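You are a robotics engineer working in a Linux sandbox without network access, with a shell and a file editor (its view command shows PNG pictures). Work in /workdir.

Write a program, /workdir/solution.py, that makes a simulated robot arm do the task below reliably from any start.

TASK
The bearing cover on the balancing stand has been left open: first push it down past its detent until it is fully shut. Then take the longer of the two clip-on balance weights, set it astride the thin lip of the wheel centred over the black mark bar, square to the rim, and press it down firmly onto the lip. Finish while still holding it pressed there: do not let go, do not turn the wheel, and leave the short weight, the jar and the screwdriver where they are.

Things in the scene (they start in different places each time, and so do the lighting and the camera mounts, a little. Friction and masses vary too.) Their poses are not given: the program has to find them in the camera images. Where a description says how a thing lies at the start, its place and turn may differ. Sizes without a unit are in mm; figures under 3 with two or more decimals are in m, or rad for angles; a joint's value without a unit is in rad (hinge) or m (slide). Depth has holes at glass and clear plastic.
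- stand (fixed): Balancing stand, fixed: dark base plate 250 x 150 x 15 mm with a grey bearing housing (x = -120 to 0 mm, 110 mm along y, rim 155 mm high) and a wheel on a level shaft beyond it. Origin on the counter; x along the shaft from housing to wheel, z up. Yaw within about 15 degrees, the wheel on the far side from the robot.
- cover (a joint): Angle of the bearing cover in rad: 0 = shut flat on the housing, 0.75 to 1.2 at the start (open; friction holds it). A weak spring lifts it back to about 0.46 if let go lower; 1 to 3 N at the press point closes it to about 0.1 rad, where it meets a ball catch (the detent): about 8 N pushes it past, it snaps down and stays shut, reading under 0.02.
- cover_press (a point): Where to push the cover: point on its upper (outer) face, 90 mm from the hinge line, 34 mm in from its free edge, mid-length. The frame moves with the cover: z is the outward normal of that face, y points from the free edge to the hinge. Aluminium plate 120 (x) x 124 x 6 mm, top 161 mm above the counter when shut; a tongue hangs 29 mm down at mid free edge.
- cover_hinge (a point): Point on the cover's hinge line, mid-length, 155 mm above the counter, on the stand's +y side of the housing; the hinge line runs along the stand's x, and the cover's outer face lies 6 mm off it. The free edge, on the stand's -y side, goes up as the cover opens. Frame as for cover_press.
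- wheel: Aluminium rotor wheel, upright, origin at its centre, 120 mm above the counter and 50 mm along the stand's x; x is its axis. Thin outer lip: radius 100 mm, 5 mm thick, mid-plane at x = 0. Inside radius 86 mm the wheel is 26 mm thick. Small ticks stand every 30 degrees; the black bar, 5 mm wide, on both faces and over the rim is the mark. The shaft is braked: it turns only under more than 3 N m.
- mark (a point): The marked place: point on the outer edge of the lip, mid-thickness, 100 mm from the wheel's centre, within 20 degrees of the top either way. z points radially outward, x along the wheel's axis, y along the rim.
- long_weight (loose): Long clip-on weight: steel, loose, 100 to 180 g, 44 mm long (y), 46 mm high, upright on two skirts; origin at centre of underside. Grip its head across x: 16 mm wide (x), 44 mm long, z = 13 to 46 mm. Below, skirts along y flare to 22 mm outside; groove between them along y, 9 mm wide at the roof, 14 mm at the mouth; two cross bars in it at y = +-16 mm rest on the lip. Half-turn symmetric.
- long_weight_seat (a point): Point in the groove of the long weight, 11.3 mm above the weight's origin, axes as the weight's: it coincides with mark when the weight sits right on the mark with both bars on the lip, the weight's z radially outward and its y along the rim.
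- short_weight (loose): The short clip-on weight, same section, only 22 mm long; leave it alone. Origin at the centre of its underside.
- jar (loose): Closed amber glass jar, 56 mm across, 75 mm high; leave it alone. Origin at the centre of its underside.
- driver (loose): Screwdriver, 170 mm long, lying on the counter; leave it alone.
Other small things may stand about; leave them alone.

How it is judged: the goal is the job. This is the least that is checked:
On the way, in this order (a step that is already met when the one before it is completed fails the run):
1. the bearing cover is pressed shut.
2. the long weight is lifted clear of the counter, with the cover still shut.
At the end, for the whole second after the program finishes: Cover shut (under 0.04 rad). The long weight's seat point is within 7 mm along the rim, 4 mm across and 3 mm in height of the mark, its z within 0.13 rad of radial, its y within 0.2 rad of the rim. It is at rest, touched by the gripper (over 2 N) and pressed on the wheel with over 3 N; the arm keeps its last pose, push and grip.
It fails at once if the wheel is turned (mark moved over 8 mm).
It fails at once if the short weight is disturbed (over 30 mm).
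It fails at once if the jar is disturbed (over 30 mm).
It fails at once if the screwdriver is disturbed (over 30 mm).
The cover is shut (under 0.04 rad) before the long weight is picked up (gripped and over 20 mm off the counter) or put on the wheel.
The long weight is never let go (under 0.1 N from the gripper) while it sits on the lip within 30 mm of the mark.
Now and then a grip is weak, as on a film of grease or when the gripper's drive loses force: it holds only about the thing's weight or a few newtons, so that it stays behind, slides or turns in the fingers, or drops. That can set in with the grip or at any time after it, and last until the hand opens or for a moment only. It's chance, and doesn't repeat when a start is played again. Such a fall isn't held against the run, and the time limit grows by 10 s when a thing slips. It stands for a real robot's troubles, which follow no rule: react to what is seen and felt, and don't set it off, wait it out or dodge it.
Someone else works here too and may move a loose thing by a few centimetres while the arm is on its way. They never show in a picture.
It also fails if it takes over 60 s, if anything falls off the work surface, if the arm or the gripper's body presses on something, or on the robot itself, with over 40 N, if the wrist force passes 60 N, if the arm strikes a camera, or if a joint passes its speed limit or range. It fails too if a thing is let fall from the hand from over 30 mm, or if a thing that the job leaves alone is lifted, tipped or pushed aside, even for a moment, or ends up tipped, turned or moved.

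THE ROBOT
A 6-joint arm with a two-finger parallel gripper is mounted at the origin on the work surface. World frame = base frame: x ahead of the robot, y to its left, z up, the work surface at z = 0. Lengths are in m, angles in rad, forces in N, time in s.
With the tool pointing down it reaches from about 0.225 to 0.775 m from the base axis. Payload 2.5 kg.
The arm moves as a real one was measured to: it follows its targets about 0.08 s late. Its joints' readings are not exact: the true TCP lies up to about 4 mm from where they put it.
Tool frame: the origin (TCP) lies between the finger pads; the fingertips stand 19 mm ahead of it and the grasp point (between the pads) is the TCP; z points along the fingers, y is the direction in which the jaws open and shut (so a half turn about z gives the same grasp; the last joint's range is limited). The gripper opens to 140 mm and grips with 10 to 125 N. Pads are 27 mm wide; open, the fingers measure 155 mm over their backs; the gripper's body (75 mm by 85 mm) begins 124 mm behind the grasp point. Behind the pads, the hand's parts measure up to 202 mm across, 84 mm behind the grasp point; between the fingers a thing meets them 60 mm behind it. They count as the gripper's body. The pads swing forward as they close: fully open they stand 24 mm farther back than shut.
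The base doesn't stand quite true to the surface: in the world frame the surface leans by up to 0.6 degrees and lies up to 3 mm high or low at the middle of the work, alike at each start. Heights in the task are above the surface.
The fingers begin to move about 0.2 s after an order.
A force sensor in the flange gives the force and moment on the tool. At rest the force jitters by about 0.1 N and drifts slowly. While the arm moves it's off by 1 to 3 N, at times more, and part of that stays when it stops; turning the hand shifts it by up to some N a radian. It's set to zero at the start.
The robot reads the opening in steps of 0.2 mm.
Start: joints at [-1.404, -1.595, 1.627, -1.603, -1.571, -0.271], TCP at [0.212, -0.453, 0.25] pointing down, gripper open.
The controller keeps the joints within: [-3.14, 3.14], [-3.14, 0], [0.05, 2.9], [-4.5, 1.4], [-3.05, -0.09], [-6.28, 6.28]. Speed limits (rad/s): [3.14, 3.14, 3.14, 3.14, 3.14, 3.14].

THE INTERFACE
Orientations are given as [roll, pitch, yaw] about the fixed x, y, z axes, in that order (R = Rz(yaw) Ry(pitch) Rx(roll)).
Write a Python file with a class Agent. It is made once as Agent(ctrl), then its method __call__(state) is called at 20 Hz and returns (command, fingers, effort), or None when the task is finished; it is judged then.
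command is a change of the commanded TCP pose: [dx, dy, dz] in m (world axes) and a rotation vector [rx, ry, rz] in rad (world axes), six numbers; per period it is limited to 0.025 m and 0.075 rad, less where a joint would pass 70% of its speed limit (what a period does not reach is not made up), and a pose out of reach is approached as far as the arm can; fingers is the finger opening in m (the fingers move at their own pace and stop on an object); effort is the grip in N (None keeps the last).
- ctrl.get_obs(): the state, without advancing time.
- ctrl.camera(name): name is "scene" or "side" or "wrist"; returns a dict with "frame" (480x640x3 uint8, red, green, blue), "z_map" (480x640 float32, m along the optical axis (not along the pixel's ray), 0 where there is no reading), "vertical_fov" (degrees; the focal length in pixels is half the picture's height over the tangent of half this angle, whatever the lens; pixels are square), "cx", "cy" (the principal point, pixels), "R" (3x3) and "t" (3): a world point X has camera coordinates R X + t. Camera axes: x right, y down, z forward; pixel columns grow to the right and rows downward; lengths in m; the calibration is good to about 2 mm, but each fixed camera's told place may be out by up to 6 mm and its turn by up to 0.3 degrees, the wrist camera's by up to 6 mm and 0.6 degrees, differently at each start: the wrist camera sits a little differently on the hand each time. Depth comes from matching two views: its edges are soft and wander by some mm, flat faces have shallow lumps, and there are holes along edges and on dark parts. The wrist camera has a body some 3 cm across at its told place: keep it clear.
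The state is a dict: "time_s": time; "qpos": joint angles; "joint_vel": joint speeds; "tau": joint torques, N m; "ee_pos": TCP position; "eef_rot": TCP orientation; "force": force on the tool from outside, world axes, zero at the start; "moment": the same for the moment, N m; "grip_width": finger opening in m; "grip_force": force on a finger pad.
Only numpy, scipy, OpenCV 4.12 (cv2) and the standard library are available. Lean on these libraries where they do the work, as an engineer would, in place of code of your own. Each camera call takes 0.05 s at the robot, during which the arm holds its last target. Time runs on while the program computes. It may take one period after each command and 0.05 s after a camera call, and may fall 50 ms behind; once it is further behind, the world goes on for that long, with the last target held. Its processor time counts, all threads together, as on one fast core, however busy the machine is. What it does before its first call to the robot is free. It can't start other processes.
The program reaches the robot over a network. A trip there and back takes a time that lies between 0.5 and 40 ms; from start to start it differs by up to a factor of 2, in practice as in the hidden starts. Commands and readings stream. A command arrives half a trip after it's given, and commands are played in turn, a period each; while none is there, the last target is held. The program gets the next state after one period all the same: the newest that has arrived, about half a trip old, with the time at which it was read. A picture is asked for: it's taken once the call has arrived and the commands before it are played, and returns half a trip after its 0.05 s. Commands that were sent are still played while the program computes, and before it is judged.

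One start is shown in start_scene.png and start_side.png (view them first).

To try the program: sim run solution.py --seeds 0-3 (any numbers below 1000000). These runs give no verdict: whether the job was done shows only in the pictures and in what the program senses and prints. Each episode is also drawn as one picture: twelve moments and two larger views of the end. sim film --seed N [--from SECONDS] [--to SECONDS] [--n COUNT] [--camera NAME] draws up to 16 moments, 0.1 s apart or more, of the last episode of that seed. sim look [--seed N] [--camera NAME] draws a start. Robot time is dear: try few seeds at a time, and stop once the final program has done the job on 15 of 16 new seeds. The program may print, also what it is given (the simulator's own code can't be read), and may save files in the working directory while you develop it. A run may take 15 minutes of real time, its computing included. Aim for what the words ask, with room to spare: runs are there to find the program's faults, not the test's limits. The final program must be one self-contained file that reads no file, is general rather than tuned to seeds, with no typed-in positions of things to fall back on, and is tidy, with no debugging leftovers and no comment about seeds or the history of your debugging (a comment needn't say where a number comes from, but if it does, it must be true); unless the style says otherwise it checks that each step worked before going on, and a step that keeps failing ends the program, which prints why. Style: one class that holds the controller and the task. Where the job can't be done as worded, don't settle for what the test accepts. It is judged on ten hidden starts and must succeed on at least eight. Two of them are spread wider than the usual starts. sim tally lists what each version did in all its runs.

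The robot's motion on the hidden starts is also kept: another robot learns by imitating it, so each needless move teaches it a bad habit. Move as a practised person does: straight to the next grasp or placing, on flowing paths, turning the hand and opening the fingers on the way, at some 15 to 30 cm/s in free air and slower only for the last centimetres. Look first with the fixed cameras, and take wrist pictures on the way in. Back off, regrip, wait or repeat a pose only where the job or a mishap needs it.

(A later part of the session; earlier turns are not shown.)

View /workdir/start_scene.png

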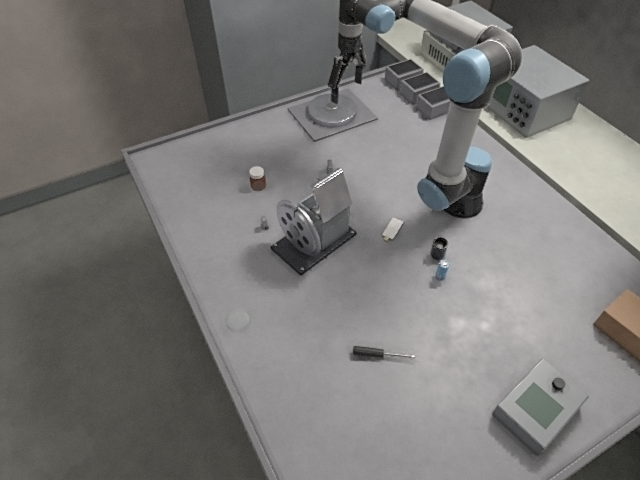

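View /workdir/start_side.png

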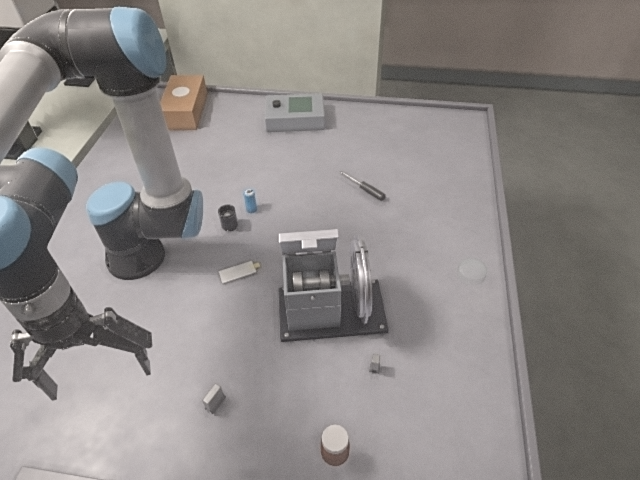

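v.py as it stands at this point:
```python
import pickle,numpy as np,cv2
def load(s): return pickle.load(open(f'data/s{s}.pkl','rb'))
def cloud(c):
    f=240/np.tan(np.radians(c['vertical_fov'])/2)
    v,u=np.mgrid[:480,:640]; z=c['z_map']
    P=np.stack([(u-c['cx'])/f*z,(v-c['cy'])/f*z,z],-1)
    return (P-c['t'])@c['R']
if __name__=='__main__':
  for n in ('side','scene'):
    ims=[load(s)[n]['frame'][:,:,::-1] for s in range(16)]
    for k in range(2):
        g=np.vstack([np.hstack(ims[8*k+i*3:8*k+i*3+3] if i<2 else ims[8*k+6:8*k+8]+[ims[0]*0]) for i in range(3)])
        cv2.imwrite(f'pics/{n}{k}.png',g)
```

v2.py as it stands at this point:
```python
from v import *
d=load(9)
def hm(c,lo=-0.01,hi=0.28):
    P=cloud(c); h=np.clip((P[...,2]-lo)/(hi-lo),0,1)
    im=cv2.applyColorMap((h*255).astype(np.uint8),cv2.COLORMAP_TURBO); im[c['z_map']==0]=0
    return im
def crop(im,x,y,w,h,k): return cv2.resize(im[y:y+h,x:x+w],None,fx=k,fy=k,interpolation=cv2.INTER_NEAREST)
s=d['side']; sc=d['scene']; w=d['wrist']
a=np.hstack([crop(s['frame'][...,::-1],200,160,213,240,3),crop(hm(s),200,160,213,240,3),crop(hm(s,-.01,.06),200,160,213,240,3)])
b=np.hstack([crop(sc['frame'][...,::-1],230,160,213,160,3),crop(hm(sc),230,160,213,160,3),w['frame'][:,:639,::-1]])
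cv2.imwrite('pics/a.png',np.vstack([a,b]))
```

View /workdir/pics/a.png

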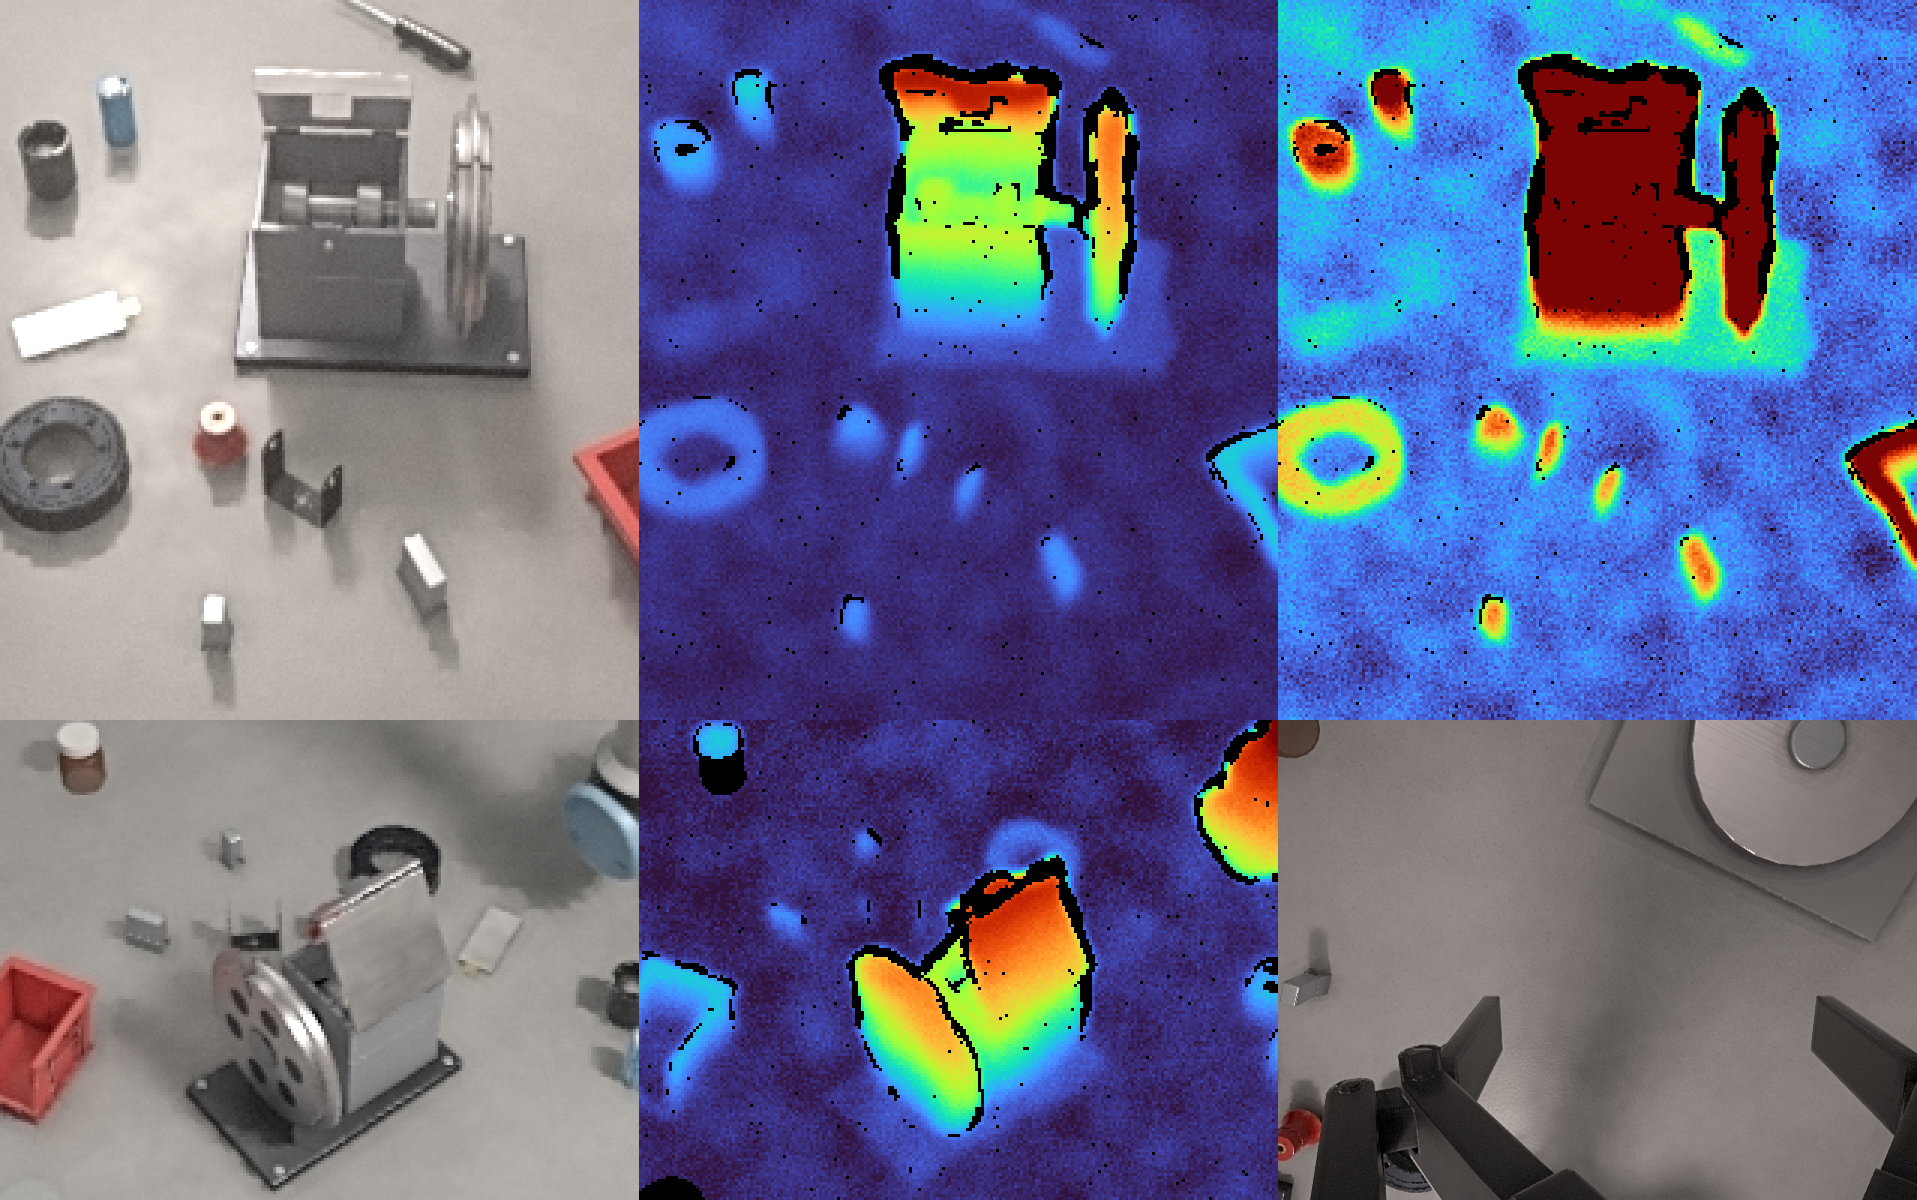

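```bash
cd /workdir; cat > p1.py <<'E'
from v import *
import time
from scipy.optimize import least_squares
from scipy import ndimage
def plane(P):
    Q=P[(np.abs(P[:,2])<0.02)&(np.hypot(P[:,0]-.5,P[:,1])<.45)]
    A=np.c_[Q[:,:2],np.ones(len(Q))]; k=np.ones(len(Q),bool)
    for th in (.008,.005,.004):
        c=np.linalg.lstsq(A[k],Q[k,2],rcond=None)[0]; k=np.abs(A@c-Q[:,2])<th
    return c
def box(p,h):
    q=np.abs(p)-h
    return np.linalg.norm(np.maximum(q,0),axis=1)+np.minimum(q.max(1),0)
def disc(p,r,h):
    q=np.c_[np.abs(p[:,0])-h,np.hypot(p[:,1],p[:,2])-r]
    return np.linalg.norm(np.maximum(q,0),axis=1)+np.minimum(q.max(1),0)
def sd(x,P,hy=.062):
    c,s=np.cos(x[2]),np.sin(x[2])
    p=(P-[x[0],x[1],0])@np.array([[c,-s,0],[s,c,0],[0,0,1]])
    a=box(p-[-.06,0,.0775],[.06,.055,.0775])
    w=p-[.05,0,.12]
    b=np.minimum(disc(w,.1,.0025),disc(w,.086,.013))
    h=p-[-.06,x[4] if len(x)>4 else hy,.155]; c,s=np.cos(x[3]),np.sin(x[3])
    h=np.c_[h[:,0],h[:,1]*c-h[:,2]*s,h[:,1]*s+h[:,2]*c]
    d=box(h-[0,-.062,.003],[.06,.062,.003])
    D=np.stack([a,b,d]); return D[np.abs(D).argmin(0),np.arange(len(p))]
for s in range(16):
    d=load(s); t=time.time(); A=[]; pl=[]
    for n in('side','scene'):
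        P=cloud(d[n])[::2,::2][d[n]['z_map'][::2,::2]>0]
        c=plane(P[::5]); P[:,2]-=P[:,:2]@c[:2]+c[2]; pl.append(np.round([c[0]*1e3,c[1]*1e3,(c@[.5,0,1])*1e3],1))
        A.append(P[(P[:,2]>.085)&(P[:,2]<.3)&(P[:,0]>.25)&(P[:,0]<.85)&(np.abs(P[:,1]-.05)<.35)])
    P=np.vstack(A); m=np.median(P,0); P=P[np.linalg.norm(P[:,:2]-m[:2],axis=1)<.2]
    r=least_squares(sd,[m[0]+.03,m[1],0,.95,.06],args=(P,),loss='cauchy',f_scale=.004,x_scale=[1,1,10,10,1])
    print(s,len(P),np.round(r.x,3),round(np.mean(np.abs(r.fun)<.005),2),round(time.time()-t,2),*pl)
E
python3 p1.py
```

```text
0 1935 [ 0.542 -0.048 -0.225  1.062  0.062] 0.68 0.13 [-11.1   4.4   1.9] [-9.6  2.5  6.4]
1 1815 [0.564 0.042 0.244 0.846 0.062] 0.72 0.1 [-7.9 -2.  -4.7] [ -5.5   2.6 -10.3]
2 1804 [ 0.474  0.136 -0.187  0.954  0.068] 0.63 0.1 [-0.9  2.3  4.6] [-4.9  3.  -6.7]
3 1698 [0.587 0.09  0.073 0.741 0.062] 0.68 0.06 [-5.6 -4.8 -4. ] [-2.4 -4.2 -2.9]
4 1770 [ 0.599  0.105 -0.206  0.958  0.068] 0.7 0.11 [-7.9  2.4  0.3] [-8.7  0.2  9.5]
5 1641 [ 0.636 -0.006 -0.118  0.701  0.061] 0.72 0.08 [-4.3  3.1  4.6] [-8.9 -2.3  5.5]
6 1812 [ 0.549  0.147 -0.083  1.142  0.06 ] 0.69 0.08 [-2.   0.6 -6. ] [-5.6 -0.1  4.4]
7 1777 [ 0.504  0.009 -0.123  0.836  0.064] 0.71 0.08 [-3.7 -0.2  5.6] [-9.9  0.6  0.1]
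8 1883 [0.575 0.066 0.13  1.08  0.063] 0.67 0.06 [-7.7 -2.2 -0.7] [-4.2 -3.4 -1.9]
9 1817 [0.559 0.07  0.131 0.998 0.064] 0.67 0.07 [-8.2  5.7  0.6] [-5.2  1.5 -0.3]
10 1828 [ 0.621 -0.022 -0.19   0.911  0.066] 0.69 0.07 [-7.6  5.3  5.4] [-2.8  1.1  2.4]
11 1743 [ 0.523  0.011 -0.256  0.734  0.065] 0.7 0.08 [-5.4  1.8 10. ] [-8.9 -3.  -0.4]
12 1775 [ 0.422  0.24  -0.16   0.874  0.059] 0.72 0.08 [-6.9 -0.8  3.8] [-2.3 -0.8 -9.7]
13 1704 [ 0.522  0.13  -0.137  0.726  0.066] 0.67 0.08 [-11.3   1.8   9.5] [-2.6  0.1  6.2]
14 1764 [0.551 0.116 0.184 0.967 0.066] 0.62 0.07 [-4.8 -1.8 -5.9] [-3.   5.1  1.2]
15 1843 [ 0.516  0.155 -0.219  0.907  0.07 ] 0.69 0.09 [-7.9 -0.2  4.5] [-6.5  2.9 -1.1]
```

```bash
cd /workdir; cat > p2.py <<'E'
from v import *
from scipy import ndimage
exec(open('p1.py').read().split('for s in range')[0])
for s in range(16):
    d=load(s); c=d['side']; P=cloud(c); ok=c['z_map']>0
    k=plane(P[ok][::10]); H=P[...,2]-(P[...,:2]@k[:2]+k[2])
    m=ok&(H>.02)&(np.hypot(P[...,0],P[...,1])<.85)&(P[...,0]>.15)
    L,n=ndimage.label(m,np.ones((3,3))); print('seed',s)
    g=np.median(c['frame'][ok&(np.abs(H)<.004)],0)
    for i,sl in enumerate(ndimage.find_objects(L)):
        q=L[sl]==i+1
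        if q.sum()<25 or q.sum()>900: continue
        p=P[sl][q];h=H[sl][q]; top=np.percentile(h,95)
        if top>.06 or top<.028: continue
        t=p[h>top-.014]
        (cx,cy),(w,l),a=cv2.minAreaRect((t[:,:2]*1e3).astype(np.float32))
        e=np.sqrt(12*np.linalg.eigvalsh(np.cov(t[:,:2].T)))*1e3
        col=np.median(c['frame'][sl][q],0)/g
        if s<5 or col.min()>.45: print('  ',q.sum(),round(cx),round(cy),'top',round(top*1e3),'ext',np.round(e),np.round(col,2))
E
python3 p2.py
```

```text
seed 0
   385 207 155 top 57 ext [39. 63.] [0.4 0.4 0.4]
   212 477 -221 top 44 ext [23. 34.] [1.07 1.06 1.09]
   102 651 -272 top 44 ext [12. 25.] [0.81 0.8  0.81]
seed 1
   361 217 152 top 58 ext [39. 64.] [0.39 0.39 0.4 ]
   105 580 -268 top 46 ext [12. 23.] [1.06 1.09 1.09]
   268 394 -363 top 46 ext [18. 39.] [0.9  0.92 0.93]
seed 2
   300 215 154 top 56 ext [35. 58.] [0.33 0.31 0.32]
   165 446 -107 top 45 ext [20. 28.] [1.01 0.58 0.55]
   60 492 -125 top 43 ext [ 9. 24.] [0.23 0.22 0.19]
   49 544 -145 top 42 ext [10. 18.] [0.33 0.32 0.31]
   115 647 -281 top 43 ext [13. 29.] [1.22 1.21 1.22]
   214 466 -398 top 45 ext [12. 45.] [1.17 1.16 1.18]
   52 161 -561 top 38 ext [ 9. 20.] [1.12 1.12 1.14]
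seed 3
   54 543 283 top 58 ext [18. 27.] [0.45 0.44 0.42]
   313 216 156 top 56 ext [39. 65.] [0.34 0.34 0.35]
   32 661 132 top 40 ext [ 4. 45.] [0.65 0.65 0.65]
   182 439 -107 top 44 ext [23. 30.] [0.86 0.49 0.46]
   209 487 -223 top 43 ext [19. 37.] [0.86 0.84 0.86]
   101 455 -304 top 44 ext [13. 21.] [0.93 0.93 0.93]
seed 4
   260 212 149 top 57 ext [39. 60.] [0.42 0.41 0.41]
   157 437 -107 top 44 ext [23. 28.] [0.85 0.51 0.49]
   75 480 -124 top 49 ext [11. 27.] [0.32 0.31 0.31]
   64 533 -146 top 43 ext [10. 26.] [0.33 0.32 0.31]
   140 630 -292 top 43 ext [15. 29.] [0.86 0.85 0.86]
   281 556 -331 top 49 ext [20. 37.] [0.82 0.81 0.83]
   284 169 -570 top 44 ext [23. 39.] [1.57 1.59 1.62]
seed 5
   899 314 -156 top 34 ext [ 93. 107.] [0.57 0.59 0.63]
   225 517 -217 top 45 ext [18. 44.] [1.   1.   1.01]
   117 627 -295 top 45 ext [14. 21.] [1.12 1.1  1.13]
seed 6
   225 438 -101 top 46 ext [28. 32.] [0.81 0.49 0.45]
   218 567 -220 top 48 ext [17. 38.] [0.87 0.85 0.88]
   109 471 -311 top 44 ext [13. 23.] [0.93 0.91 0.94]
   40 155 -558 top 41 ext [ 9. 12.] [1.49 1.53 1.58]
seed 7
   107 358 -221 top 45 ext [15. 26.] [0.98 0.98 0.98]
   160 625 -285 top 43 ext [12. 46.] [1.11 1.12 1.1 ]
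seed 8
   29 518 359 top 42 ext [19. 31.] [0.52 0.51 0.5 ]
   213 436 -111 top 43 ext [24. 38.] [0.87 0.55 0.52]
   111 422 -268 top 46 ext [15. 25.] [0.87 0.86 0.87]
   239 567 -270 top 43 ext [20. 46.] [0.89 0.88 0.89]
seed 9
   335 208 157 top 52 ext [41. 70.] [0.55 0.54 0.54]
   25 630 111 top 31 ext [ 4. 53.] [0.73 0.74 0.78]
   161 436 -104 top 45 ext [23. 28.] [0.95 0.81 0.77]
   98 481 -119 top 46 ext [10. 29.] [0.49 0.47 0.46]
   201 612 -198 top 47 ext [15. 42.] [1.22 1.24 1.26]
   94 471 -265 top 43 ext [14. 24.] [1.06 1.08 1.09]
seed 10
   106 548 318 top 28 ext [19. 72.] [0.74 0.74 0.73]
   312 210 157 top 57 ext [36. 64.] [0.59 0.59 0.59]
   91 411 -261 top 44 ext [13. 25.] [0.88 0.88 0.9 ]
   28 182 -324 top 45 ext [20. 43.] [1.05 1.05 1.05]
   243 538 -339 top 48 ext [16. 41.] [0.98 0.98 1.  ]
   128 160 -562 top 42 ext [15. 23.] [1.11 1.11 1.12]
seed 11
   32 197 799 top 38 ext [29. 47.] [0.89 0.87 0.89]
   352 215 150 top 56 ext [43. 62.] [0.47 0.47 0.47]
   197 481 -215 top 44 ext [17. 45.] [0.84 0.83 0.86]
   132 577 -311 top 49 ext [13. 26.] [0.84 0.83 0.84]
seed 12
   197 433 -107 top 47 ext [22. 33.] [1.04 0.55 0.52]
   94 478 -120 top 48 ext [10. 30.] [0.63 0.62 0.6 ]
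   69 531 -142 top 45 ext [ 9. 21.] [0.53 0.52 0.51]
   232 647 -229 top 46 ext [17. 44.] [0.99 1.   0.99]
   148 444 -307 top 45 ext [17. 24.] [0.91 0.93 0.93]
seed 13
   26 262 793 top 37 ext [13. 93.] [0.86 0.84 0.86]
   198 435 -107 top 44 ext [25. 29.] [1.03 0.76 0.74]
   234 455 -202 top 45 ext [20. 39.] [0.8  0.81 0.8 ]
   81 627 -240 top 41 ext [11. 27.] [1.65 1.66 1.7 ]
seed 14
   143 436 -107 top 45 ext [20. 30.] [1.03 0.56 0.53]
   217 503 -202 top 47 ext [19. 37.] [0.91 0.92 0.94]
   93 418 -285 top 43 ext [12. 28.] [0.88 0.88 0.9 ]
seed 15
   188 437 -105 top 43 ext [25. 30.] [1.05 0.58 0.55]
   102 429 -287 top 45 ext [12. 23.] [1.13 1.12 1.15]
   251 638 -309 top 47 ext [18. 40.] [1.18 1.17 1.21]
```

```bash
cd /workdir; cat > exp1.py <<'E'
import numpy as np, pickle, time, cv2
from collections import deque
from scipy.optimize import least_squares
from scipy import ndimage
from scipy.spatial.transform import Rotation as Rot
def cloud(c):
    f=240/np.tan(np.radians(c['vertical_fov'])/2)
    v,u=np.mgrid[:480,:640]; z=c['z_map']
    P=np.stack([(u-c['cx'])/f*z,(v-c['cy'])/f*z,z],-1)
    return (P-c['t'])@c['R']
exec(open('/workdir/p1.py').read().split('for s in range')[0].replace('from v import *',''))
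class Agent:
    def __init__(s, ctrl):
        s.c=ctrl; s.g=None; s.log=[]; s.pics={}; s.w=.14; s.eff=40
        s.K=np.hanning(9)[1:-1]; s.K/=s.K.sum()
    def __call__(s, st):
        s.st=st
        if s.g is None:
            s.lead=np.r_[st['ee_pos'],st['eef_rot']]; s.lead[3]%=2*np.pi; s.cmd=s.lead.copy(); s.h=deque([s.lead.copy()]*7,7); s.g=s.task()
        try: next(s.g)
        except StopIteration:
            pickle.dump((s.log,s.pics),open('/workdir/data/e_%d.pkl'%time.time_ns(),'wb')); return None
        s.h.append(s.lead.copy()); q=s.K@np.array(s.h)
        d=np.r_[q[:3]-s.cmd[:3],(Rot.from_euler('xyz',q[3:])*Rot.from_euler('xyz',s.cmd[3:]).inv()).as_rotvec()]
        s.cmd=q; s.log.append((st,q,s.w)); return d,s.w,s.eff
    def glide(s,q,v=.25,stop=None):
        a=s.lead.copy(); n=max(1,int(np.ceil(20*max(np.linalg.norm(q[:3]-a[:3])/v,np.linalg.norm(q[3:]-a[3:])/1.1))))
        for i in range(n):
            if stop and stop():
                s.lead=s.cmd.copy(); s.h.extend([s.lead.copy()]*7); return True
            s.lead=a+(q-a)*(i+1)/n; yield
    def wait(s,n):
        for i in range(n): yield
    def pic(s,name,cam='wrist'):
        c=s.c.camera(cam); c['st']=s.c.get_obs(); c['st0']=s.st; s.pics[name]=c; return c
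    def task(s):
        A=[]
        for n in('side','scene'):
            c=s.pic(n,n); P=cloud(c)[::2,::2][c['z_map'][::2,::2]>0]
            k=plane(P[::5]); P[:,2]-=P[:,:2]@k[:2]+k[2]
            A.append(P[(P[:,2]>.085)&(P[:,2]<.3)&(P[:,0]>.25)&(P[:,0]<.85)&(np.abs(P[:,1]-.05)<.35)])
        s.pic('start')
        P=np.vstack(A); m=np.median(P,0); P=P[np.linalg.norm(P[:,:2]-m[:2],axis=1)<.2]
        x=least_squares(sd,[m[0]+.03,m[1],0,.95],args=(P,),loss='cauchy',f_scale=.004,x_scale=[1,1,10,10]).x
        s.pics['stand']=x
        c=s.pics['side']; P=cloud(c); ok=c['z_map']>0
        k=plane(P[ok][::10]); H=P[...,2]-(P[...,:2]@k[:2]+k[2])
        L,n=ndimage.label(ok&(H>.02)&(np.hypot(P[...,0],P[...,1])<.85)&(P[...,0]>.25)); best=[]
        for i,sl in enumerate(ndimage.find_objects(L)):
            q=L[sl]==i+1
            if q.sum()<100 or q.sum()>400: continue
            p=P[sl][q];h=H[sl][q]; top=np.percentile(h,95); t=p[h>top-.014]
            e,V=np.linalg.eigh(np.cov(t[:,:2].T)); e=np.sqrt(12*e)
            best.append((np.linalg.norm([top-.046,e[0]-.017,e[1]-.042]),t.mean(0),np.arctan2(V[1,1],V[0,1])))
        _,wp,wy=min(best,key=lambda b:b[0]); print(x,wp,wy)
        Rs=Rot.from_euler('z',x[2]).as_matrix(); o=np.array([x[0],x[1],0]); yaw=x[2]-np.pi/2
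        def pose(p,yaw=yaw,pitch=0): return np.r_[p,np.pi,pitch,yaw]
        def arc(a,r=.098): return pose(o+Rs@[-.06,.062-r*np.cos(a)+.006*np.sin(a)+.0135,.155+r*np.sin(a)+.006*np.cos(a)+.019])
        s.w=0
        q=arc(x[3]+.25); q[2]=.335
        q0=q.copy(); q0[:2]=(q[:2]+s.lead[:2])/2
        yield from s.glide(q0); s.pic('fly'); yield from s.glide(q); yield from s.wait(10); s.pic('above')
        for a in np.linspace(x[3]+.25,.25,6): yield from s.glide(arc(a),.12)
        s.pic('arc')
        q=arc(0); q[2]-=.008; f0=s.st['force'].copy()
        yield from s.glide(q,.015,lambda:s.st['force'][2]>16)
        yield from s.wait(10); s.pic('shut')
        q=s.lead.copy(); q[2]=.26; yield from s.glide(q,.2); yield from s.wait(10); s.pic('up')
        s.w=.06
        wy=yaw+(wy-yaw+np.pi/2)%np.pi-np.pi/2
        yield from s.glide(pose([wp[0],wp[1],.2],wy)); yield from s.wait(10); s.pic('w200')
        yield from s.glide(pose([wp[0],wp[1],.12],wy),.15); s.pic('wmove'); yield from s.wait(10); s.pic('w120')
        yield from s.glide(pose([wp[0],wp[1],.08],wy),.15); yield from s.wait(10); s.pic('w80')
        yield from s.glide(pose([wp[0],wp[1],.036],wy),.1); yield from s.wait(10); s.pic('w36')
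        s.w=0; yield from s.wait(20); s.pic('grip')
        yield from s.glide(pose([wp[0],wp[1],.2],wy),.2);  yield from s.wait(10); s.pic('lift')
        m=o+Rs@[.05,0,.22]
        yield from s.glide(pose(m+Rs@[0,-.1,.11])); yield from s.wait(10); s.pic('m1')
        yield from s.glide(pose(m+[0,0,.09])); yield from s.wait(10); s.pic('m2')
        yield from s.glide(pose(m+[0,0,.05])); yield from s.wait(10); s.pic('m3')
E
for s in 0 9; do sim run exp1.py --seeds $s; mv data/e_* data/x$s.pkl; done; ls pics
```

```text
seed 0: ran (20.06 s, 0.07 s of it while the program computed)
  peaks (forces smoothed over 0.04 s; joint_speed as a share of its limit): {'wrist_N': 29.62, 'joint_speed': 0.34}
  printed:
    [ 0.54172979 -0.04867765 -0.23074195  1.05690165] [ 0.4776048  -0.2252273   0.04080594] -2.701898407955928
seed 0 drawn, picture: /workdir/pics/film_19_0.png
1 run
seed 9: stopped at 13.17 s: the force at the wrist passed 60 N (13.17 s, 0.08 s of it while the program computed)
  peaks (forces smoothed over 0.04 s; joint_speed as a share of its limit): {'wrist_N': 62.04, 'joint_speed': 0.25}; upsets: ['long_weight was moved 22 mm at 10.2 s']
  printed:
    [0.55817039 0.07045567 0.12308527 1.00070046] [ 0.61392789 -0.20112381  0.03803678] 1.9276416529614007
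seed 9 drawn, picture: /workdir/pics/film_20_9.png
1 run
a.png
film_19_0.png
film_20_9.png
scene0.png
scene1.png
side0.png
side1.png
mv: cannot stat 'data/e_*': No such file or directory
```

View /workdir/pics/film_19_0.png

```bash
cd /workdir; cat > v3.py <<'E'
import pickle,numpy as np,cv2,sys
log,pics=pickle.load(open('data/x0.pkl','rb'))
ns=['fly','above','arc','shut','up','w200','wmove','w80','w36','grip','m1','m2']
ims=[]
for n in ns:
    im=pics[n]['frame'][...,::-1].copy(); cv2.putText(im,n,(5,20),0,.7,(0,255,0),2); ims.append(im)
cv2.imwrite('pics/a.png',np.vstack([np.hstack(ims[i:i+3]) for i in range(0,12,3)]))
np.set_printoptions(precision=1,suppress=True,linewidth=150)
for st,q,w in log:
    if 3.4<st['time_s']<8 or 14<st['time_s']<15.6: print('%.3f'%st['time_s'],q[:3]*1e3,st['ee_pos']*1e3,st['force'],round(st['grip_width']*1e3,1),round(st['grip_force'],1))
E
python3 v3.py
```

View /workdir/pics/a.png

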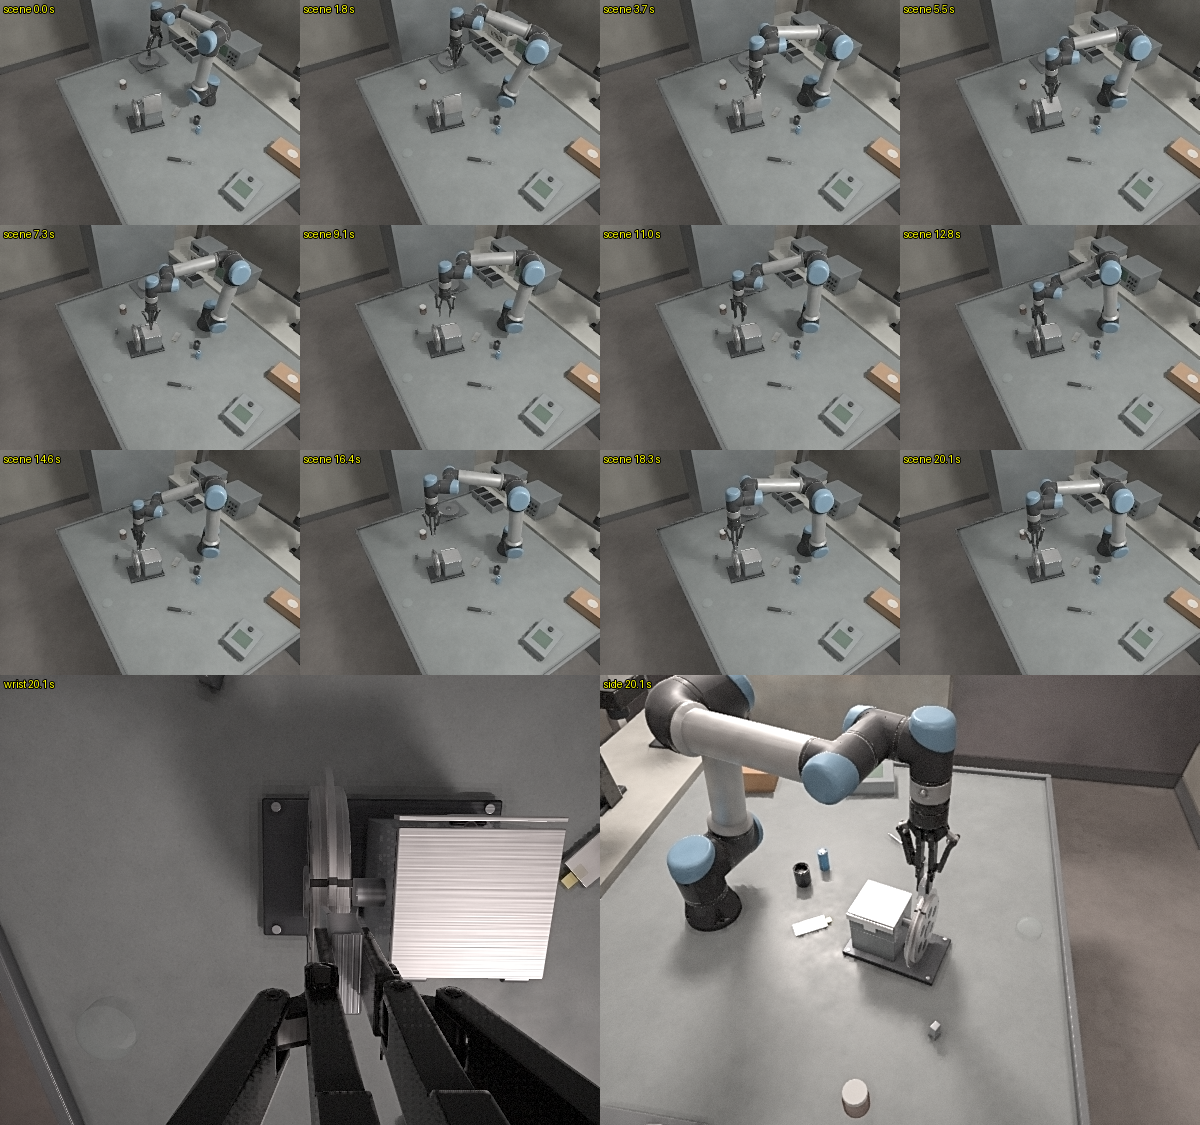

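```text
3.442 [496.1  19.3 327.9] [496.1  19.3 334.5] [ 4.8 -2.8  0.1] 0.0 0.0
3.492 [496.1  19.3 323. ] [496.1  19.3 333.3] [ 4.4 -2.1  0.4] 0.0 0.0
3.542 [496.1  19.3 317.3] [496.2  19.3 330.9] [ 4.7 -2.5 -0.1] 0.0 0.0
3.592 [496.1  19.3 311.4] [496.2  19.3 327.2] [ 4.4 -2.   0.4] 0.0 0.0
3.642 [496.1  19.3 305.5] [496.2  19.3 322.3] [ 4.2 -3.  -0.9] 0.0 0.0
3.692 [496.1  19.3 299.6] [496.2  19.3 316.7] [ 4.3 -2.9  0.1] 0.0 0.0
3.742 [496.1  19.3 293.7] [496.1  19.3 310.9] [ 4.1 -2.8 -0.3] 0.0 0.0
3.792 [496.1  19.3 287.9] [496.1  19.3 305. ] [ 4.6 -3.2  0.3] 0.0 0.0
3.842 [496.   19.1 282.1] [496.1  19.3 299.1] [ 4.7 -2.6  0.3] 0.0 0.0
3.892 [495.8  18.3 276.9] [496.1  19.3 293.2] [ 4.9 -2.4 -0.5] 0.0 0.0
3.942 [495.4  16.5 272.6] [496.1  19.2 287.3] [ 3.9 -1.8 -1. ] 0.0 0.0
3.992 [494.7  13.5 269.5] [496.   18.9 281.7] [ 4.3 -1.3  0.5] 0.0 0.0
4.042 [493.8   9.5 267.1] [495.7  17.9 276.7] [ 4.7 -1.7 -0. ] 0.0 0.0
4.092 [492.7   5.  265.3] [495.2  15.9 272.5] [ 4.8 -1.8 -0.5] 0.0 0.0
4.142 [491.6   0.3 263.3] [494.4  12.9 269.4] [ 4.7 -2.8 -0.7] 0.0 0.0
4.192 [490.5  -4.2 261.1] [493.5   8.9 267. ] [ 4.8 -2.6 -0.4] 0.0 0.0
4.242 [489.5  -8.6 258.7] [492.6   4.5 265. ] [ 5.  -3.   0.7] 0.0 0.0
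4.292 [488.5 -12.9 256. ] [491.5  -0.1 263. ] [ 4.4 -2.3 -0.2] 0.0 0.0
4.342 [487.5 -17.1 253.1] [490.5  -4.6 260.8] [ 3.9 -3.  -0.2] 0.0 0.2
4.392 [486.6 -21.  250. ] [489.5  -9.  258.4] [ 3.6 -1.7  0.8] 0.0 0.4
4.442 [485.7 -24.9 246.6] [488.5 -13.3 255.7] [ 4.6 -2.4  1.3] 0.0 0.5
4.492 [484.8 -28.5 243.1] [487.5 -17.4 252.8] [ 4.4 -1.6  1.5] 0.0 0.6
4.542 [484.  -32.  239.3] [486.6 -21.4 249.7] [ 4.4 -1.5  1.6] 0.0 0.6
4.592 [483.3 -35.2 235.4] [485.7 -25.2 246.3] [ 4.3 -2.2  1.4] 0.0 0.7
4.642 [482.5 -38.3 231.3] [484.8 -28.8 242.8] [ 4.3 -2.6  1.8] 0.0 0.7
4.692 [481.9 -41.1 227.1] [484.  -32.3 239.1] [ 3.4 -3.   2.6] 0.0 0.8
4.742 [481.3 -43.8 222.7] [483.3 -35.5 235.1] [ 3.8 -3.1  2.5] 0.0 0.9
4.792 [480.7 -46.1 218.2] [482.5 -38.6 231. ] [ 3.1 -2.8  2. ] 0.0 0.9
4.842 [480.2 -48.3 213.7] [481.9 -41.4 226.8] [ 3.4 -2.9  2.9] 0.0 1.0
4.967 [479.8 -50.  209.6] [480.7 -46.  218.7] [ 4.4 -3.1  2.2] -0.0 1.0
5.017 [479.5 -51.3 206.4] [480.6 -47.  216.9] [ 2.6 -2.1  3.4] 0.0 1.1
5.067 [479.3 -52.2 204.1] [480.2 -48.6 213.4] [ 3.2 -3.5  2.3] 0.0 1.2
5.117 [479.2 -52.6 202.7] [479.8 -50.2 209.7] [ 2.3 -3.3  2.3] 0.0 1.2
5.167 [479.1 -52.7 201.9] [479.4 -51.4 206.5] [ 2.6 -4.5  2. ] 0.0 1.2
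5.217 [479.1 -52.8 201.1] [479.2 -52.1 204.3] [ 3.5 -3.6  2.8] 0.0 1.2
5.267 [479.1 -52.9 200.4] [479.2 -52.6 203. ] [ 3.6 -3.7  2.8] 0.0 1.2
5.317 [479.1 -53.  199.7] [479.1 -52.9 202. ] [ 3.2 -3.6  2.2] 0.0 1.2
5.367 [479.  -53.2 199. ] [479.1 -53.1 201.2] [ 3.  -3.6  3.1] 0.0 1.2
5.417 [479.  -53.3 198.2] [479.1 -53.2 200.5] [ 2.9 -3.5  2.6] 0.0 1.2
5.467 [479.  -53.4 197.5] [479.  -53.3 199.8] [ 2.9 -3.9  3.1] 0.0 1.2
5.517 [479.  -53.5 196.8] [479.  -53.4 199.1] [ 2.9 -4.5  3.2] 0.0 1.3
5.567 [479.  -53.6 196. ] [479.  -53.5 198.4] [ 3.1 -4.5  3.1] 0.0 1.3
5.617 [478.9 -53.7 195.3] [479.  -53.6 197.6] [ 2.9 -4.   3.3] 0.0 1.3
5.667 [478.9 -53.8 194.6] [479.  -53.8 196.9] [ 3.7 -4.3  3.4] 0.0 1.3
5.717 [478.9 -53.9 193.9] [479.  -53.9 196.2] [ 3.7 -4.7  2.8] 0.0 1.3
5.767 [478.9 -54.  193.1] [479.  -54.  195.5] [ 3.6 -4.6  2.9] 0.0 1.3
5.817 [478.8 -54.1 192.4] [478.9 -54.1 194.7] [ 3.6 -4.2  3.1] 0.0 1.3
5.867 [478.8 -54.2 191.7] [478.9 -54.2 194. ] [ 3.7 -4.4  3.2] 0.0 1.4
5.917 [478.8 -54.3 190.9] [478.9 -54.3 193.3] [ 3.9 -4.8  3.2] 0.0 1.4
5.967 [478.8 -54.4 190.2] [478.9 -54.4 192.6] [ 3.8 -5.   3.5] 0.0 1.4
6.017 [478.7 -54.5 189.5] [478.8 -54.5 191.8] [ 3.4 -4.2  3.1] 0.0 1.4
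6.067 [478.7 -54.6 188.8] [478.8 -54.6 191.1] [ 3.5 -4.2  3.3] 0.0 1.4
6.117 [478.7 -54.7 188. ] [478.8 -54.7 190.4] [ 3.3 -4.2  2.6] 0.0 1.4
6.167 [478.7 -54.8 187.3] [478.8 -54.8 189.7] [ 3.1 -4.4  3.4] 0.0 1.6
6.217 [478.6 -54.9 186.6] [478.8 -55.  189.1] [ 1.5 -4.   9.3] 0.0 4.5
6.267 [478.6 -55.  185.8] [478.8 -55.1 188.5] [ 1.2 -4.2  8.7] 0.0 4.4
6.317 [478.6 -55.1 185.1] [478.8 -55.2 187.8] [ 1.3 -4.   8.4] 0.0 4.1
6.367 [478.6 -55.2 184.4] [478.7 -55.3 187. ] [ 1.7 -4.1  7.6] 0.0 3.7
6.417 [478.6 -55.3 183.7] [478.7 -55.4 186.3] [ 1.6 -4.2  6.5] 0.0 3.3
6.467 [478.5 -55.4 182.9] [478.6 -55.5 185.5] [ 1.8 -4.4  6. ] 0.0 2.8
6.517 [478.5 -55.5 182.2] [478.6 -55.6 184.7] [ 2.1 -4.8  4.6] 0.0 2.2
6.567 [478.5 -55.6 181.5] [478.6 -55.6 183.9] [ 2.4 -5.1  3.2] 0.0 1.7
6.617 [478.5 -55.7 180.7] [478.5 -55.7 183.1] [ 3.4 -3.8  2.4] 0.0 1.0
6.667 [478.4 -55.8 180. ] [478.5 -55.7 182.3] [ 4.6 -3.1  0.9] 0.0 0.4
6.717 [478.4 -55.9 179.3] [478.5 -55.6 181.5] [ 4.6 -2.3  0.1] 0.0 0.0
6.767 [478.4 -56.  178.6] [478.5 -55.7 180.7] [ 4.  -2.1  1.7] 0.0 1.3
6.817 [478.4 -56.1 177.8] [478.5 -55.8 180.1] [ 3.5 -1.4  2.7] 0.0 1.5
6.867 [478.4 -56.1 177.8] [478.6 -55.8 179.7] [-0.9  1.3 16.6] 0.0 8.4
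6.917 [478.4 -56.1 177.8] [478.7 -55.9 179.4] [-4.4  2.9 25.7] 0.0 12.9
6.967 [478.4 -56.1 177.8] [478.7 -55.9 179.4] [-5.8  3.4 28.4] 0.0 14.2
7.017 [478.4 -56.1 177.8] [478.7 -55.9 179.4] [-5.5  3.4 27.7] 0.0 13.9
7.067 [478.4 -56.1 177.8] [478.7 -55.9 179.4] [-5.3  3.3 27.4] 0.0 13.7
7.117 [478.4 -56.1 177.8] [478.7 -55.9 179.4] [-5.3  3.3 27.2] 0.0 13.6
7.167 [478.4 -56.1 177.8] [478.7 -55.9 179.4] [-5.3  3.3 27.2] 0.0 13.6
7.217 [478.4 -56.1 177.8] [478.7 -55.9 179.4] [-5.4  3.2 27.1] 0.0 13.6
7.267 [478.4 -56.1 177.8] [478.7 -55.9 179.4] [-5.7  3.4 27. ] 0.0 13.6
7.317 [478.4 -56.1 177.8] [478.7 -55.9 179.4] [-5.4  3.3 27.1] 0.0 13.6
7.367 [478.4 -56.1 178.2] [478.7 -55.9 179.4] [-5.4  3.5 27. ] 0.0 13.6
7.500 [478.4 -56.1 179.6] [478.7 -55.9 179.4] [-5.2  3.1 27.1] 0.0 13.5
7.550 [478.4 -56.1 183.1] [478.6 -55.9 179.5] [-4.1  3.1 24.1] 0.0 12.0
7.600 [478.4 -56.1 188.8] [478.5 -55.8 179.8] [0.6 1.3 9.9] 0.0 5.2
7.650 [478.4 -56.1 196.4] [478.3 -55.8 181. ] [ 4.7 -2.3 -1.2] 0.0 0.0
7.700 [478.4 -56.1 205.2] [478.2 -55.9 184.3] [ 4.5 -2.  -2.1] 0.0 0.0
7.750 [478.4 -56.1 214.3] [478.1 -56.  190. ] [ 4.1 -2.3 -1.2] 0.0 0.0
7.800 [478.4 -56.1 223.5] [478.2 -56.  197.5] [ 4.8 -2.  -0.9] 0.0 0.0
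7.850 [478.4 -56.1 232.6] [478.3 -56.  206.2] [ 5.3 -2.4 -0.2] 0.0 0.0
7.900 [478.4 -56.1 241.4] [478.4 -56.1 215.2] [ 4.6 -1.5  0.1] 0.0 0.0
7.950 [478.4 -56.1 249.1] [478.4 -56.1 224.4] [ 3.8 -2.2  0.2] 0.0 0.0
14.017 [ 477.6 -225.2   36.4] [ 477.8 -225.3   36.2] [ 6.6 -9.2  2.4] 14.5 41.8
14.142 [ 477.6 -225.2   37.9] [ 477.8 -225.3   36.2] [ 6.7 -9.2  1.8] 14.5 41.8
14.192 [ 477.6 -225.2   41.5] [ 477.7 -225.3   36.3] [ 6.7 -9.5 -0.4] 14.5 41.6
14.242 [ 477.6 -225.2   47.6] [ 477.5 -225.1   36.8] [ 6.3 -9.2 -2.1] 14.5 41.5
14.292 [ 477.6 -225.2   55.6] [ 477.3 -225.    38.6] [ 6.5 -9.1 -2.8] 14.5 41.5
14.342 [ 477.6 -225.2   64.9] [ 477.3 -225.    42.5] [ 6.4 -9.7 -3.1] 14.5 41.5
14.392 [ 477.6 -225.2   74.6] [ 477.2 -225.    48.6] [  6.6 -10.2  -2.9] 14.5 41.5
14.442 [ 477.6 -225.2   84.2] [ 477.3 -225.    56.6] [ 6.6 -9.2 -3.9] 14.5 41.5
14.492 [ 477.6 -225.2   93.9] [ 477.4 -225.1   65.7] [ 6.6 -9.1 -1.8] 14.5 41.5
14.542 [ 477.6 -225.2  103.5] [ 477.5 -225.2   75.3] [ 6.1 -9.9 -2.3] 14.5 41.5
14.592 [ 477.6 -225.2  113.2] [ 477.6 -225.2   85. ] [ 6.7 -9.3 -2.4] 14.5 41.5
14.642 [ 477.6 -225.2  122.8] [ 477.6 -225.2   94.7] [  6.5 -10.1  -2.5] 14.5 41.5
14.692 [ 477.6 -225.2  132.5] [ 477.6 -225.2  104.4] [ 6.4 -9.6 -2.1] 14.5 41.5
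14.742 [ 477.6 -225.2  142.1] [ 477.6 -225.2  114. ] [  6.3 -10.1  -2.1] 14.5 41.5
14.792 [ 477.6 -225.2  151.8] [ 477.6 -225.2  123.7] [ 6.6 -9.9 -1.4] 14.5 41.5
14.842 [ 477.6 -225.2  161.4] [ 477.6 -225.2  133.3] [ 5.7 -9.2 -2.6] 14.5 41.5
14.892 [ 477.6 -225.2  171.1] [ 477.6 -225.2  143. ] [  6.2 -10.3  -2.2] 14.5 41.5
14.942 [ 477.6 -225.2  180.4] [ 477.6 -225.2  152.6] [  5.7 -10.1  -2. ] 14.5 41.5
14.992 [ 477.6 -225.2  188.4] [ 477.6 -225.2  162.3] [ 5.8 -9.6 -1.6] 14.5 41.5
15.042 [ 477.6 -225.2  194.5] [ 477.6 -225.2  171.8] [ 5.3 -9.9 -1.6] 14.5 41.5
15.092 [ 477.6 -225.2  198.1] [ 477.7 -225.3  180.8] [ 5.5 -8.6 -0.7] 14.5 41.5
15.142 [ 477.6 -225.2  199.6] [ 477.7 -225.3  188.5] [ 5.1 -9.3 -0.9] 14.5 41.5
15.192 [ 477.6 -225.2  200. ] [ 477.8 -225.4  194.3] [ 7.3 -9.1  0.2] 14.5 41.5
15.242 [ 477.6 -225.2  200. ] [ 477.8 -225.4  197.8] [ 7.1 -9.2 -0.9] 14.5 41.5
15.292 [ 477.6 -225.2  200. ] [ 477.7 -225.3  199.4] [ 6.6 -9.4 -1.3] 14.5 41.5
15.342 [ 477.6 -225.2  200. ] [ 477.7 -225.3  199.9] [ 6.4 -9.8 -1.8] 14.5 41.5
15.392 [ 477.6 -225.2  200. ] [ 477.6 -225.2  199.9] [  6.5 -10.   -2. ] 14.5 41.5
15.442 [ 477.8 -225.1  200.3] [ 477.6 -225.2  199.9] [ 6.4 -9.9 -1.9] 14.5 41.5
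15.567 [ 478.7 -224.4  201.5] [ 477.5 -225.2  199.9] [ 6.5 -9.8 -2.1] 14.5 41.5
```

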